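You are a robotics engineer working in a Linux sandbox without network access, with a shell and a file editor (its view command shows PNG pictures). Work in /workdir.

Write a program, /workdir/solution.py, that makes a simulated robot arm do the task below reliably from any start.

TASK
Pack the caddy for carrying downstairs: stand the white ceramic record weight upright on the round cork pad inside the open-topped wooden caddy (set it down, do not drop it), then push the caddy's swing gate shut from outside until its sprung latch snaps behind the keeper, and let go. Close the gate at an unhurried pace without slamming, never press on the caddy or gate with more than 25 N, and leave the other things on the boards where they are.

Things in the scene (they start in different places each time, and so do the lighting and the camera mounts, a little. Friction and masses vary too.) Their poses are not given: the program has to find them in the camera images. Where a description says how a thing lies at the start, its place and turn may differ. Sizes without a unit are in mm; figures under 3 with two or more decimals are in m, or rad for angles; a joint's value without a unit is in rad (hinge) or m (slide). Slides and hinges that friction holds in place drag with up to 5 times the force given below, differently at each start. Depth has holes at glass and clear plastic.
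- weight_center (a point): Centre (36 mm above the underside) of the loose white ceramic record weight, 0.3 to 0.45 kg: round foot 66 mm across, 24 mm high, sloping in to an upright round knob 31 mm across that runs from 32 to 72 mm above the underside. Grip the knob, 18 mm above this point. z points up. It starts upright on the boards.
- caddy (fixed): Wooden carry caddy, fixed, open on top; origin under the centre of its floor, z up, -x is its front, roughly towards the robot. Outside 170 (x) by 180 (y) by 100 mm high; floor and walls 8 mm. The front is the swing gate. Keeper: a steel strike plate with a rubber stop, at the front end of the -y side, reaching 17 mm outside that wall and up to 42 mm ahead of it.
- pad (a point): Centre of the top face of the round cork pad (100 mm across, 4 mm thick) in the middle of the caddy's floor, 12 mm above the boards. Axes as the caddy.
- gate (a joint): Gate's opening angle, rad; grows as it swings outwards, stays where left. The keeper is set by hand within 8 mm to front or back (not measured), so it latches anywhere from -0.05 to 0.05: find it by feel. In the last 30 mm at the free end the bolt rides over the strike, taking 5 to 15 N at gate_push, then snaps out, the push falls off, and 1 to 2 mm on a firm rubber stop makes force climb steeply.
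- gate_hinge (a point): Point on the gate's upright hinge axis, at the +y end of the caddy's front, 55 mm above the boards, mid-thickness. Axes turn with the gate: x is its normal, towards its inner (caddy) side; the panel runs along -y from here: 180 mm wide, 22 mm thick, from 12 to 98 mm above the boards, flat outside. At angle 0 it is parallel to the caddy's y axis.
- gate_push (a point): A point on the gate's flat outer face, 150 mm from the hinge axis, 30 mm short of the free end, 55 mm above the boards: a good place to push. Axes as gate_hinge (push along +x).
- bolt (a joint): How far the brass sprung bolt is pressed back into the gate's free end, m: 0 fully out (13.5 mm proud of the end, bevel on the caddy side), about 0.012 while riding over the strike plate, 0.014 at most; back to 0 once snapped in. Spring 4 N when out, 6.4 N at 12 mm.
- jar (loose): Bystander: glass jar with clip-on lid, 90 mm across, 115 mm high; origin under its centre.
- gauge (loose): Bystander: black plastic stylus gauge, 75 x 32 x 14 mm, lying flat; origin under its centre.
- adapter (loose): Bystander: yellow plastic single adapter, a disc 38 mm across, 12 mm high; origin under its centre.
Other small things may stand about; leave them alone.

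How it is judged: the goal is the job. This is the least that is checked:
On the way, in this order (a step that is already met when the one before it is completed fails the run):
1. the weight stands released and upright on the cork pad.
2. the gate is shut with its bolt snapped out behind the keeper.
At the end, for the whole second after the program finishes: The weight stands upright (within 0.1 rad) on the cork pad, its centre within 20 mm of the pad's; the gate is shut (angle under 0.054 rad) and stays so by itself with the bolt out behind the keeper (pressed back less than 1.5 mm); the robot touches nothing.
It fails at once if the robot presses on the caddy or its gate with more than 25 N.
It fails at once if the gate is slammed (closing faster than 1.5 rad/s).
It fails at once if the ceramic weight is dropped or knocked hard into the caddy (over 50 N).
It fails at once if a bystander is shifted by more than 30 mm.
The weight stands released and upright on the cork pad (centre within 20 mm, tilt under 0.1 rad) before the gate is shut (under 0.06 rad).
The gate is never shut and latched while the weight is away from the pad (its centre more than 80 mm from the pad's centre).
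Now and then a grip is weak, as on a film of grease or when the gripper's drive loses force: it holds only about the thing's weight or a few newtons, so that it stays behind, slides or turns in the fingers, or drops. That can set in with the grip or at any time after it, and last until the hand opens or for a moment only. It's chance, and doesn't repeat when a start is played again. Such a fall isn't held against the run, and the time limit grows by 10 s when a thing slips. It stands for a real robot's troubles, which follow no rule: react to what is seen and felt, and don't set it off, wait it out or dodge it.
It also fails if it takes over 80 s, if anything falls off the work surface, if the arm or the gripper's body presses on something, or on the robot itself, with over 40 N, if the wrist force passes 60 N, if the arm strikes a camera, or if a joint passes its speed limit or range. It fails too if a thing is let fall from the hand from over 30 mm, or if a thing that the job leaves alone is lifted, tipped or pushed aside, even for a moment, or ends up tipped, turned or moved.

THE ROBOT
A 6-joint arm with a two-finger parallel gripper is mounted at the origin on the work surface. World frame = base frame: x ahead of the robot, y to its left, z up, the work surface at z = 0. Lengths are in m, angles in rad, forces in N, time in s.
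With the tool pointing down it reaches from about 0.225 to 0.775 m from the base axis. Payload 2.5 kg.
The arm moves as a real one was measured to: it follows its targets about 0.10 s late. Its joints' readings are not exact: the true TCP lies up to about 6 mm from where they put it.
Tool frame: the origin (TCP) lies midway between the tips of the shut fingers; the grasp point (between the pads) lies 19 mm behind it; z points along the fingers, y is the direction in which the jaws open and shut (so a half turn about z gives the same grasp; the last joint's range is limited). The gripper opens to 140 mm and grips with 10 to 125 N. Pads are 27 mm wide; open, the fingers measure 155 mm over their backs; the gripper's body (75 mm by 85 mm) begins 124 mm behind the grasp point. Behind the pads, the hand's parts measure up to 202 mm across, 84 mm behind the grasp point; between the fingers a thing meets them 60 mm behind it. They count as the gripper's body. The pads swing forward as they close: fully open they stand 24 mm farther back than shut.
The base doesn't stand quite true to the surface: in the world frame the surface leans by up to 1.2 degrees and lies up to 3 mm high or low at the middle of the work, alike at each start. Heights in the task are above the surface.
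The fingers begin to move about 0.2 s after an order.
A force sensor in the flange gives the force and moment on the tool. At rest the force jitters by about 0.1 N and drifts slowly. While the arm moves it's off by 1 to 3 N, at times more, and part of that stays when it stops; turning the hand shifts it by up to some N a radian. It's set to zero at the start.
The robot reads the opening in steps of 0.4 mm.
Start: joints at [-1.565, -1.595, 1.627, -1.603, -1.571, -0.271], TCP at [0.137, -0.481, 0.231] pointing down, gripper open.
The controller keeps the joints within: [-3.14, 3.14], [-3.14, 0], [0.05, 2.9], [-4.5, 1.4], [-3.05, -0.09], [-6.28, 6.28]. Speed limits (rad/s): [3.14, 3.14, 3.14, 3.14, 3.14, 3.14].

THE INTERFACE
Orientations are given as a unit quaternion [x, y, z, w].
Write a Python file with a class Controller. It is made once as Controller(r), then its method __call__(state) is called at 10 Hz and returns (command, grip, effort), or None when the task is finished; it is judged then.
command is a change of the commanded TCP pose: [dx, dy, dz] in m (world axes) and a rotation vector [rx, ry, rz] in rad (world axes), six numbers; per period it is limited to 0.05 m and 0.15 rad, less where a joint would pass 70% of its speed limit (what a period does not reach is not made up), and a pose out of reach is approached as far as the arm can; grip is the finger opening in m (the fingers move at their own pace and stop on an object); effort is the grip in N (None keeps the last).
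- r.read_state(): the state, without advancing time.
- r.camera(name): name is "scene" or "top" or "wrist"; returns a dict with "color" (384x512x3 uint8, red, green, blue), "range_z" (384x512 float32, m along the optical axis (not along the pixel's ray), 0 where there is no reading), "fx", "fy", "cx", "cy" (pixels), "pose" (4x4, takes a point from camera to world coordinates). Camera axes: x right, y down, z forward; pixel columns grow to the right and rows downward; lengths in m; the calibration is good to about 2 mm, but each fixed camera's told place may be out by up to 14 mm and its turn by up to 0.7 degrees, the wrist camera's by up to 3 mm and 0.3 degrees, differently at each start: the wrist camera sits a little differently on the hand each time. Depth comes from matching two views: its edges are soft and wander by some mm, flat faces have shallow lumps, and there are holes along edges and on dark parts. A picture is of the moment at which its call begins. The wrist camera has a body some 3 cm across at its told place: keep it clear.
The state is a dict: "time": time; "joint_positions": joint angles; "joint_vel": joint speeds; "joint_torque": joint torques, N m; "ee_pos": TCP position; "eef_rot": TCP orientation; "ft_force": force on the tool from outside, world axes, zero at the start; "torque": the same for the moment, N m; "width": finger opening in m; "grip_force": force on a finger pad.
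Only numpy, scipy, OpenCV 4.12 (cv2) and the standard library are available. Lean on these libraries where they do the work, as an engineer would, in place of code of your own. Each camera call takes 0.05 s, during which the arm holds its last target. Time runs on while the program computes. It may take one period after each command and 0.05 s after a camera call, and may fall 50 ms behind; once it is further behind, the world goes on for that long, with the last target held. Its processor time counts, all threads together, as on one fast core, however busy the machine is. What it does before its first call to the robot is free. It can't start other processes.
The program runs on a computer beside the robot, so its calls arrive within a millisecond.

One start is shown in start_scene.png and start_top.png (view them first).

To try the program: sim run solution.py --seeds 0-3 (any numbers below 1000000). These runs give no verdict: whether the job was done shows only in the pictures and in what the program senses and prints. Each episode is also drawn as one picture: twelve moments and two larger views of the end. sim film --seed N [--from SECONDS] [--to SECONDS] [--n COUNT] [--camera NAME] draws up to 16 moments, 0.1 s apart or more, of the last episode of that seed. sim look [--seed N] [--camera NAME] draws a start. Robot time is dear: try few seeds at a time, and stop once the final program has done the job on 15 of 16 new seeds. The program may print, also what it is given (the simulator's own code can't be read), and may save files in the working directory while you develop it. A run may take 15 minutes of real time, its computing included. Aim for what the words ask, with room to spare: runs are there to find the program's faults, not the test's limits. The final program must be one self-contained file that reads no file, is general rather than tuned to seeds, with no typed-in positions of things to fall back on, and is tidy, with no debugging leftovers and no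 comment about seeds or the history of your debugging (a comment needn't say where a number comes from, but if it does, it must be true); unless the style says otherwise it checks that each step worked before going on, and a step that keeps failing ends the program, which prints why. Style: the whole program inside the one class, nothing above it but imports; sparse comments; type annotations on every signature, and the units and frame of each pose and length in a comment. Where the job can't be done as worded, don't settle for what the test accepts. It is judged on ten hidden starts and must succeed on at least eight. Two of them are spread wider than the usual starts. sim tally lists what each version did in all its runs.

View /workdir/start_scene.png

View /workdir/start_top.png

```bash
cd /workdir; ls -la; sim --help; sim run --help; sim look --help; sim film --help; nproc; python3 -c "import cv2, scipy; print(cv2.__version__, scipy.__version__)"
```

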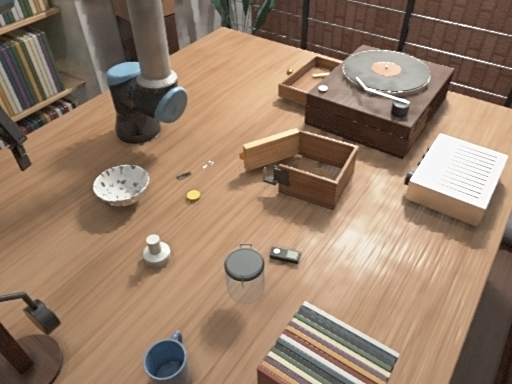

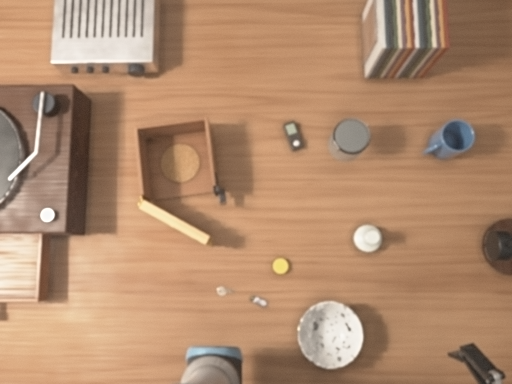

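```text
total 544
drwxr-xr-x  3 agent agent   4096 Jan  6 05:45 .
drwxr-xr-x 23 root  root    4096 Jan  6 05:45 ..
drwxr-xr-x  2 agent agent   4096 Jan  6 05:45 pics
-rw-r--r--  1 agent agent 302398 Jan  1  1970 start_scene.png
-rw-r--r--  1 agent agent 241441 Jan  1  1970 start_top.png
usage: sim [-h] {run,look,film,tally} ...

positional arguments:
  {run,look,film,tally}

options:
  -h, --help            show this help message and exit
usage: sim run [-h] [--seeds SEEDS] [--film] program

positional arguments:
  program

options:
  -h, --help     show this help message and exit
  --seeds SEEDS
  --film
usage: sim look [-h] [--seed SEED] [--camera CAMERA]

options:
  -h, --help       show this help message and exit
  --seed SEED
  --camera CAMERA
usage: sim film [-h] [--seed SEED] [--from START] [--to STOP] [--n N]
                [--camera CAMERA]

options:
  -h, --help       show this help message and exit
  --seed SEED
  --from START
  --to STOP
  --n N
  --camera CAMERA
4
4.12.0 1.16.1
```

```bash
cd /workdir; for s in 0 1 2 3 4 5; do sim look --seed $s --camera top; done; sim look --seed 0 --camera wrist; sim look --seed 0; ls pics; sim tally
```

```text
picture: /workdir/pics/look_1.png
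picture: /workdir/pics/look_2.png
picture: /workdir/pics/look_3.png
picture: /workdir/pics/look_4.png
picture: /workdir/pics/look_5.png
picture: /workdir/pics/look_6.png
picture: /workdir/pics/look_7.png
picture: /workdir/pics/look_8.png
look_1.png
look_2.png
look_3.png
look_4.png
look_5.png
look_6.png
look_7.png
look_8.png
no runs yet
```

```bash
cd /workdir; for s in 6 7 8 9 10 11; do sim look --seed $s --camera top; done; python3 -c "
import cv2,numpy as np
ims=[cv2.imread(f'pics/look_{i}.png') for i in [1,2,3,4,5,6,9,10,11,12,13,14]]
print(ims[0].shape)
ims=[cv2.resize(i,(512,384)) for i in ims]
cv2.imwrite('m.png',np.vstack([np.hstack(ims[k*3:k*3+3]) for k in range(4)]))"
```

View /workdir/m.png

View /workdir/pics/look_7.png

```text
picture: /workdir/pics/look_9.png
picture: /workdir/pics/look_10.png
picture: /workdir/pics/look_11.png
picture: /workdir/pics/look_12.png
picture: /workdir/pics/look_13.png
picture: /workdir/pics/look_14.png
(384, 512, 3)
```

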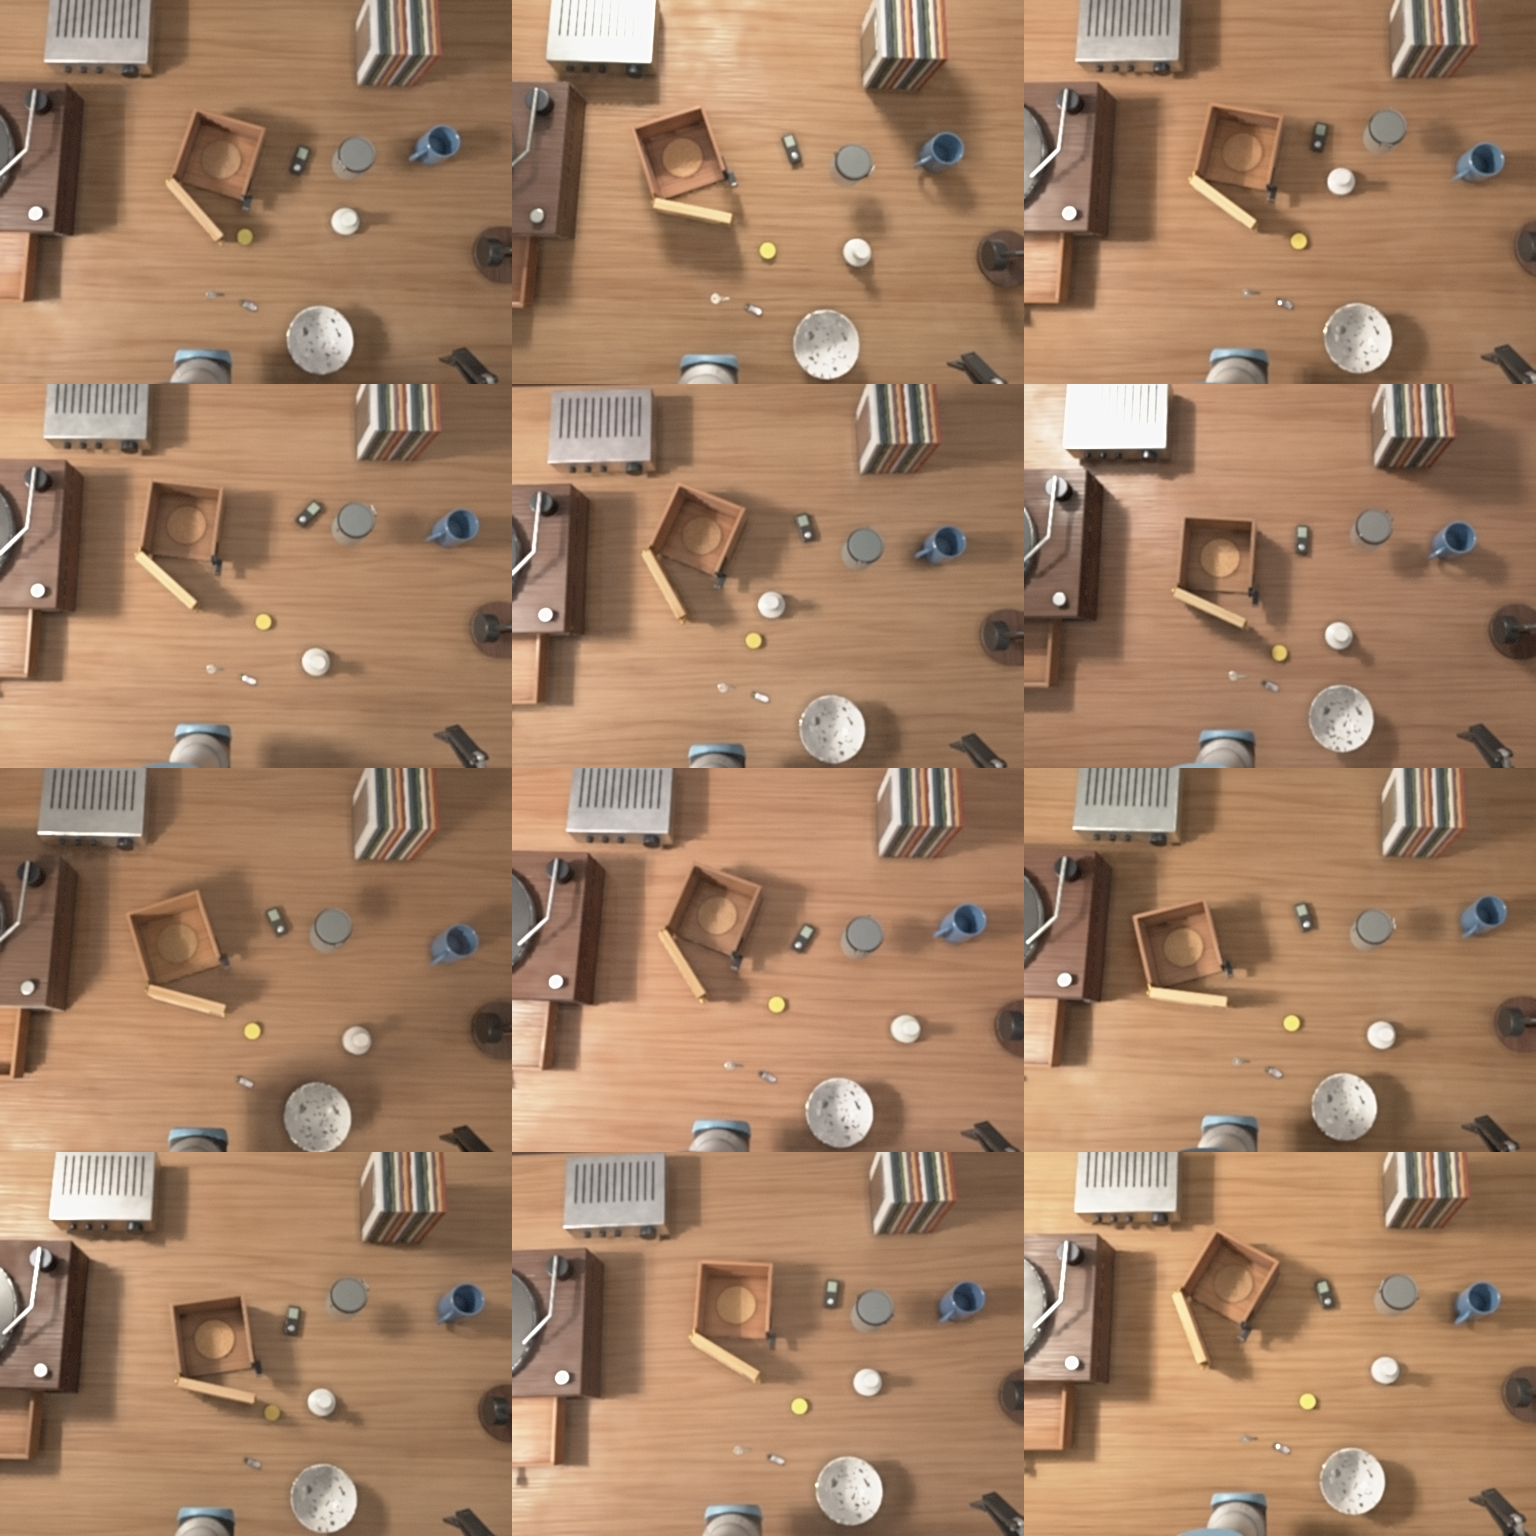

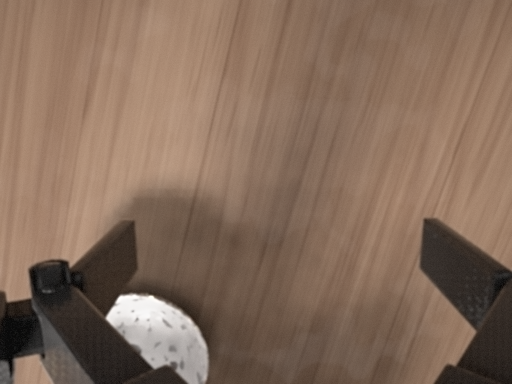

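```bash
cd /workdir; mkdir -p d; cat > probe.py <<'E'
import numpy as np, pickle, time
class Controller:
    def __init__(s,r): s.r=r
    def __call__(s,st):
        d={n:s.r.camera(n) for n in ("top","scene","wrist")}
        d['st']=st
        pickle.dump(d,open(f"/workdir/d/p{time.time():.2f}.pkl","wb"))
        print(st)
        for n in ("top","scene","wrist"): print(n,{k:v for k,v in d[n].items() if k not in('color','range_z')})
        return None
E
time sim run probe.py --seeds 0-1; ls d
```

```text
seed 0: ran (1.45 s)
  peaks (forces smoothed over 0.04 s; joint_speed as a share of its limit): {'wrist_N': 0.04, 'joint_speed': 0.0}
  printed:
    {'time': 0.0, 'joint_positions': array([-1.565304, -1.5945  ,  1.627212, -1.6035  , -1.5708  , -0.27132 ]), 'joint_vel': array([ 0.00124681, -0.00089111, -0.00278457, -0.00136913, -0.00249229,
            0.00012183]), 'joint_torque': array([ 8.89049930e-02, -2.31801392e+01, -2.36793346e+01, -2.65619812e+00,
           -3.23194861e-02,  1.29662122e-02]), 'ee_pos': array([ 0.13664243, -0.48097108,  0.23119296]), 'eef_rot': array([ 7.97900595e-01, -6.02789051e-01, -3.98718157e-06, -2.19302767e-06]), 'ft_force': array([0., 0., 0.]), 'torque': array([-6.57360591e-05, -9.24927352e-04,  5.59498174e-04]), 'grip_force': 0.0, 'width': 0.13986}
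    top {'fx': 478.1602809236689, 'fy': 478.1602809236689, 'cx': 248.782371602999, 'cy': 194.0135826484411, 'pose': array([[ 0.00514739, -0.98362561,  0.18015039,  0.34779272],
           [-0.99984153, -0.00813263, -0.01583615, -0.07180773],
           [ 0.01704194, -0.18004033, -0.98351159,  1.20791498],
           [ 0.        ,  0.        ,  0.        ,  1.        ]])}
    scene {'fx': 431.0107257567027, 'fy': 431.0107257567027, 'cx': 264.8578121088289, 'cy': 195.59390626774365, 'pose': array([[ 0.80113411,  0.41574639, -0.43051026,  1.0610107 ],
           [ 0.59848209, -0.55432342,  0.57839842, -0.78829216],
           [ 0.00182514, -0.72102738, -0.69290416,  0.90680688],
           [ 0.        ,  0.        ,  0.        ,  1.        ]])}
    wrist {'fx': 426.47465283236045, 'fy': 426.47465283236045, 'cx': 258.1224752935421, 'cy': 184.20650784085922, 'pose': array([[-9.62353520e-01, -2.65199220e-01, -5.95405429e-02,
             1.66029988e-01],
           [-2.71800795e-01,  9.38839190e-01,  2.11436285e-01,
            -5.48163476e-01],
           [-1.73742776e-04,  2.19659620e-01, -9.75576558e-01,
             4.57142350e-01],
           [ 0.00000000e+00,  0.00000000e+00,  0.00000000e+00,
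             1.00000000e+00]])}
seed 1: ran (1.45 s)
  peaks (forces smoothed over 0.04 s; joint_speed as a share of its limit): {'wrist_N': 0.04, 'joint_speed': 0.0}
  printed:
    {'time': 0.0, 'joint_positions': array([-1.565304, -1.5945  ,  1.6272  , -1.603512, -1.5708  , -0.271296]), 'joint_vel': array([-0.00056326,  0.00038486, -0.00239851, -0.00038869,  0.00254457,
            0.00240572]), 'joint_torque': array([ 9.59285576e-02, -2.32226107e+01, -2.36633044e+01, -2.65138818e+00,
            3.47103624e-03,  3.01720246e-02]), 'ee_pos': array([ 0.13664248, -0.48097948,  0.23120006]), 'eef_rot': array([ 7.97893361e-01, -6.02798626e-01,  3.29885375e-06,  7.34186709e-06]), 'ft_force': array([0., 0., 0.]), 'torque': array([0.01072043, 0.00714654, 0.00403958]), 'grip_force': 0.0, 'width': 0.13986}
    top {'fx': 478.1602809236689, 'fy': 478.1602809236689, 'cx': 248.782371602999, 'cy': 194.0135826484411, 'pose': array([[ 0.0141645 , -0.98242353,  0.18612729,  0.3375003 ],
           [-0.99914952, -0.02111566, -0.03541695, -0.04853399],
           [ 0.03872465, -0.18546733, -0.9818871 ,  1.18294759],
           [ 0.        ,  0.        ,  0.        ,  1.        ]])}
    scene {'fx': 431.0107257567027, 'fy': 431.0107257567027, 'cx': 264.8578121088289, 'cy': 195.59390626774365, 'pose': array([[ 0.82081912,  0.40328092, -0.40450028,  1.04869578],
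           [ 0.57105776, -0.59453219,  0.56606052, -0.76533507],
           [-0.01220703, -0.69562632, -0.71830009,  0.89906902],
           [ 0.        ,  0.        ,  0.        ,  1.        ]])}
    wrist {'fx': 426.47465283236045, 'fy': 426.47465283236045, 'cx': 258.1224752935421, 'cy': 184.20650784085922, 'pose': array([[-9.62353520e-01, -2.65199220e-01, -5.95405429e-02,
             1.66023744e-01],
           [-2.71800795e-01,  9.38839190e-01,  2.11436285e-01,
            -5.48164527e-01],
           [-1.73742776e-04,  2.19659620e-01, -9.75576558e-01,
             4.57144106e-01],
           [ 0.00000000e+00,  0.00000000e+00,  0.00000000e+00,
             1.00000000e+00]])}
2 run
p1799214418.52.pkl
p1799214418.91.pkl

real	0m3.763s
user	0m0.034s
sys	0m0.008s
```

```bash
cd /workdir; cat > hm.py <<'E'
import numpy as np, cv2, pickle, glob
from scipy.spatial.transform import Rotation as R
def cloud(c):
    z=c['range_z']; v,u=np.indices(z.shape)
    P=np.stack([(u-c['cx'])/c['fx']*z,(v-c['cy'])/c['fy']*z,z],-1)
    return P@c['pose'][:3,:3].T+c['pose'][:3,3], z>0
def vis(c,lo=-.02,hi=.14):
    P,ok=cloud(c)
    h=cv2.applyColorMap(np.uint8(np.clip((P[...,2]-lo)/(hi-lo),0,1)*255),cv2.COLORMAP_TURBO); h[~ok]=0
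    return np.hstack([c['color'][...,::-1],h])
if __name__=="__main__":
    d=pickle.load(open(sorted(glob.glob('d/p*.pkl'))[0],'rb'))
    cv2.imwrite('m.png',cv2.resize(np.vstack([vis(d[n]) for n in ('top','scene','wrist')]),None,fx=1.5,fy=1.5,interpolation=0))
    T=np.eye(4);T[:3,:3]=R.from_quat(d['st']['eef_rot']).as_matrix();T[:3,3]=d['st']['ee_pos']
    print(T.round(3));print((np.linalg.inv(T)@d['wrist']['pose']).round(4))
E
python3 hm.py
```

View /workdir/m.png

```text
[[ 0.273 -0.962 -0.     0.137]
 [-0.962 -0.273 -0.    -0.481]
 [ 0.     0.    -1.     0.231]
 [ 0.     0.     0.     1.   ]]
[[-1.500e-03 -9.756e-01 -2.197e-01  7.270e-02]
 [ 1.000e+00 -1.400e-03 -5.000e-04 -9.900e-03]
 [ 2.000e-04 -2.197e-01  9.756e-01 -2.259e-01]
 [ 0.000e+00  0.000e+00  0.000e+00  1.000e+00]]
```

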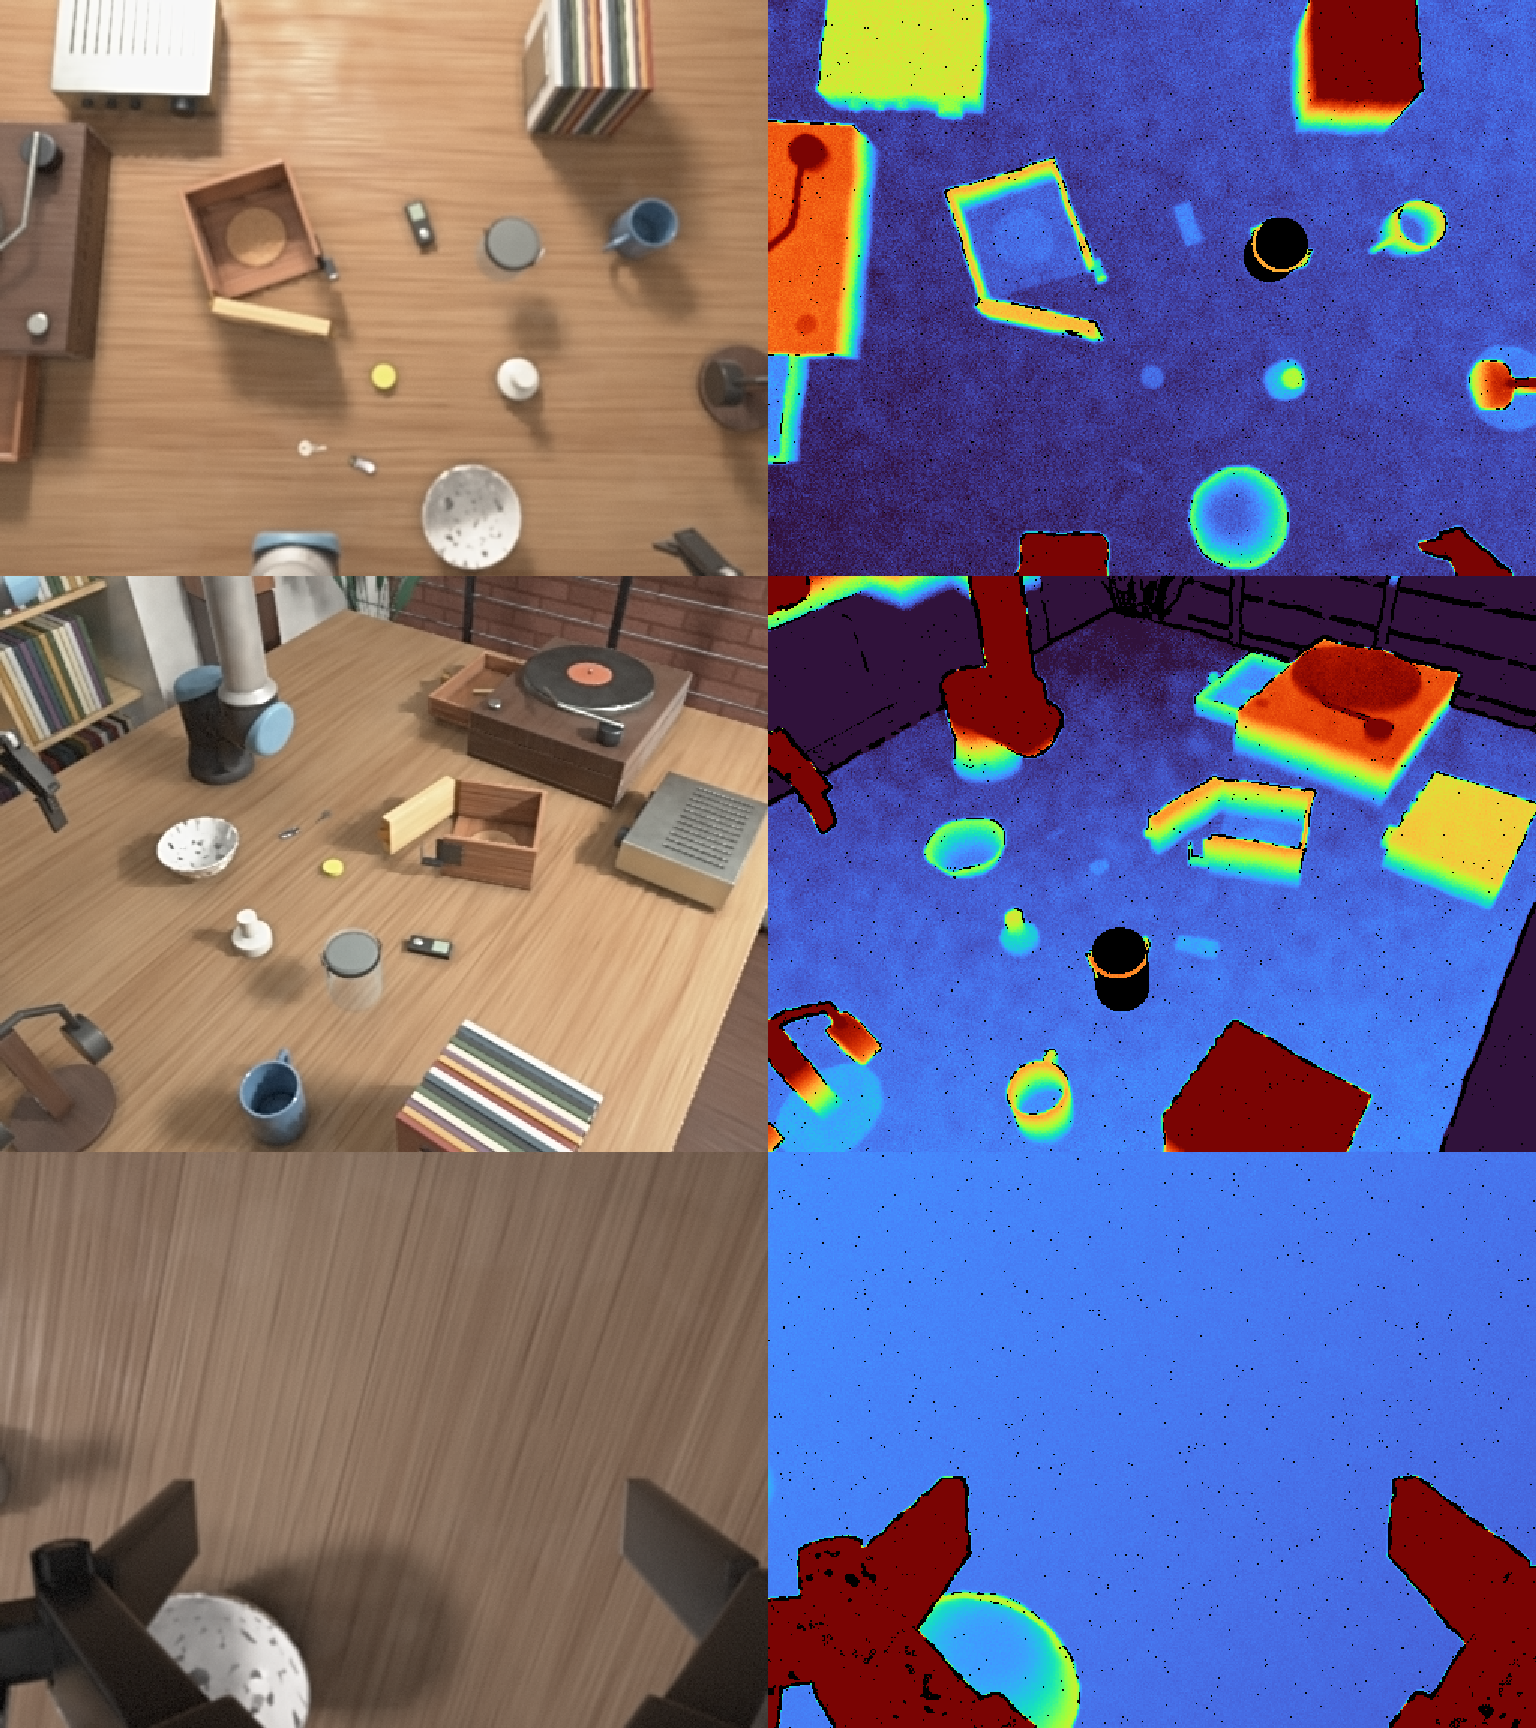

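```bash
cd /workdir; sed -i '/print/d' probe.py; for s in 2 4 5 6 9 11; do sim run probe.py --seeds $s >/dev/null; done; cat > t1.py <<'E'
from hm import *
out=[]
for f in sorted(glob.glob('d/p*.pkl')):
    c=pickle.load(open(f,'rb'))['top']; P,ok=cloud(c)
    Q=P[ok][::20]; k=np.abs(Q[:,2]-np.median(Q[:,2]))<.03
    for t in (.015,.008,.005,.005):
        co=np.linalg.lstsq(np.c_[Q[k,:2],np.ones(k.sum())],Q[k,2],rcond=None)[0]; e=Q[:,2]-Q[:,:2]@co[:2]-co[2]; k=abs(e)<t
    h=P[...,2]-P[...,:2]@co[:2]-co[2]
    hsv=cv2.cvtColor(c['color'],cv2.COLOR_RGB2HSV)
    m=(ok&(h>.012)&(h<.09)&(hsv[...,1]<70)&(hsv[...,2]>90)).astype(np.uint8)
    n,l,s,_=cv2.connectedComponentsWithStats(m)
    print(f,co.round(4),e[k].std().round(4))
    for i in range(1,n):
        if s[i,4]>100: print('   ',s[i,4],P[l==i].mean(0).round(3),np.ptp(P[l==i],axis=0).round(3),np.percentile(h[l==i],[20,50,95]).round(3),np.median(hsv[l==i],0))
    im=c['color'][...,::-1].copy(); im[m>0]=(0,255,0); im[ok&(abs(h-.098)<.012)]=(255,0,0); out.append(im)
cv2.imwrite('m.png',np.vstack([np.hstack(out[:4]),np.hstack(out[4:8])]))
E
python3 t1.py
```

View /workdir/m.png

```text
d/p1799214418.52.pkl [ 0.0078 -0.0073 -0.0151] 0.0022
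    6681 [0.954 0.315 0.072] [0.208 0.293 0.077] [0.08  0.082 0.086] [ 25.   2. 247.]
    134 [ 0.864 -0.358  0.048] [0.032 0.015 0.077] [0.031 0.053 0.085] [ 15.   50.  190.5]
    545 [ 0.664 -0.524  0.054] [0.107 0.142 0.077] [0.039 0.065 0.084] [105.  38. 121.]
    214 [ 0.683 -0.167  0.007] [0.069 0.041 0.009] [0.014 0.015 0.019] [ 23.   29.5 157. ]
    583 [ 0.417 -0.324  0.029] [0.066 0.068 0.067] [0.024 0.03  0.073] [ 19.  24. 238.]
    3203 [ 0.202 -0.249  0.025] [0.159 0.164 0.055] [0.02  0.036 0.061] [ 17.  23. 201.]
d/p1799214418.91.pkl [ 0.0045 -0.0167  0.0061] 0.0022
    6763 [0.965 0.294 0.086] [0.224 0.29  0.079] [0.079 0.082 0.086] [ 14.  20. 176.]
    180 [ 0.877 -0.378  0.067] [0.044 0.019 0.077] [0.028 0.051 0.084] [ 14.   32.  192.5]
    617 [ 0.676 -0.546  0.072] [0.105 0.142 0.078] [0.03  0.058 0.083] [106.  42. 128.]
    567 [ 0.494 -0.325  0.052] [0.064 0.066 0.065] [0.023 0.03  0.073] [ 21.  21. 231.]
    3047 [ 0.214 -0.259  0.048] [0.156 0.159 0.056] [0.019 0.035 0.06 ] [ 16.  20. 169.]
d/p1799214535.49.pkl [ 0.012  -0.0135  0.0002] 0.0022
    6412 [0.968 0.301 0.089] [0.198 0.29  0.072] [0.08  0.082 0.086] [ 16.  21. 182.]
    171 [ 0.885 -0.375  0.068] [0.038 0.017 0.077] [0.028 0.052 0.085] [ 14.  39. 201.]
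    720 [ 0.62  -0.545  0.073] [0.104 0.134 0.078] [0.035 0.063 0.085] [104.  40. 132.]
    550 [ 0.588 -0.228  0.048] [0.067 0.063 0.067] [0.023 0.03  0.072] [ 16.  21. 239.]
    3193 [ 0.217 -0.26   0.043] [0.157 0.161 0.057] [0.02  0.036 0.061] [ 16.  28. 199.]
d/p1799214539.28.pkl [ 0.0063 -0.0145 -0.0159] 0.0023
    7489 [0.97  0.3   0.066] [0.263 0.292 0.08 ] [0.079 0.081 0.085] [  9.  21. 182.]
    152 [ 0.866 -0.375  0.045] [0.039 0.017 0.076] [0.027 0.049 0.085] [ 14.  38. 195.]
    149 [ 0.706 -0.214  0.007] [0.068 0.034 0.01 ] [0.013 0.015 0.018] [ 20.  27. 155.]
    557 [ 0.63  -0.542  0.054] [0.102 0.144 0.078] [0.035 0.062 0.085] [107.  40. 121.]
    549 [ 0.503 -0.122  0.026] [0.066 0.068 0.064] [0.023 0.029 0.073] [ 17.  21. 232.]
    3127 [ 0.201 -0.256  0.026] [0.158 0.161 0.056] [0.02  0.036 0.06 ] [ 16.  22. 193.]
d/p1799214542.69.pkl [ 0.0089 -0.0173 -0.0119] 0.0023
    6823 [0.967 0.295 0.072] [0.233 0.293 0.082] [0.08  0.082 0.086] [  0.   0. 247.]
    160 [ 0.873 -0.377  0.057] [0.042 0.012 0.077] [0.032 0.057 0.087] [ 13.   42.  201.5]
    577 [ 0.637 -0.545  0.059] [0.109 0.138 0.078] [0.03  0.061 0.084] [108.  39. 131.]
    537 [ 0.407 -0.259  0.034] [0.067 0.061 0.067] [0.023 0.029 0.073] [ 17.  21. 229.]
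    2927 [ 0.209 -0.26   0.032] [0.156 0.161 0.057] [0.02  0.037 0.06 ] [ 16.  23. 185.]
d/p1799214546.08.pkl [ 0.0124 -0.0239 -0.004 ] 0.0022
    7014 [0.957 0.297 0.082] [0.213 0.287 0.077] [0.079 0.082 0.086] [ 17.  25. 152.]
    198 [ 0.871 -0.376  0.069] [0.041 0.022 0.078] [0.03  0.054 0.087] [ 15.   41.  189.5]
    105 [ 0.696 -0.162  0.024] [0.036 0.031 0.007] [0.013 0.015 0.018] [ 26.  35. 160.]
    780 [ 0.616 -0.586  0.074] [0.111 0.134 0.078] [0.033 0.062 0.085] [107.  37. 118.]
    560 [ 0.387 -0.36   0.048] [0.062 0.065 0.068] [0.023 0.03  0.073] [ 15.  39. 211.]
    3181 [ 0.21  -0.267  0.042] [0.154 0.163 0.058] [0.02  0.037 0.061] [ 17.  31. 157.]
d/p1799214549.23.pkl [ 0.0108 -0.0191 -0.0066] 0.0023
    7049 [0.983 0.306 0.08 ] [0.211 0.294 0.083] [0.08  0.082 0.086] [ 17.  19. 229.]
    147 [ 0.887 -0.37   0.061] [0.039 0.013 0.077] [0.028 0.049 0.085] [ 15.  46. 198.]
    656 [ 0.688 -0.58   0.068] [0.115 0.137 0.078] [0.031 0.062 0.085] [108.  41. 126.]
    557 [ 0.445 -0.251  0.041] [0.065 0.068 0.066] [0.023 0.029 0.073] [ 18.  23. 227.]
    3094 [ 0.221 -0.254  0.038] [0.158 0.161 0.058] [0.021 0.036 0.06 ] [ 18.  27. 187.]
d/p1799214552.33.pkl [ 0.0033 -0.0173 -0.0057] 0.0023
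    6238 [0.942 0.303 0.073] [0.206 0.291 0.082] [0.079 0.082 0.086] [ 19.  20. 224.]
    155 [ 0.86  -0.372  0.058] [0.041 0.014 0.075] [0.033 0.056 0.086] [ 15.  41. 223.]
    102 [ 0.682 -0.201  0.015] [0.035 0.031 0.011] [0.013 0.015 0.019] [ 32.   31.  174.5]
    624 [ 0.624 -0.564  0.062] [0.12  0.126 0.078] [0.034 0.061 0.083] [105.  45. 137.]
    574 [ 0.463 -0.349  0.04 ] [0.067 0.071 0.066] [0.023 0.029 0.074] [ 17.  18. 241.]
    2974 [ 0.196 -0.263  0.036] [0.158 0.16  0.057] [0.02  0.035 0.06 ] [ 17.   26.  212.5]
```

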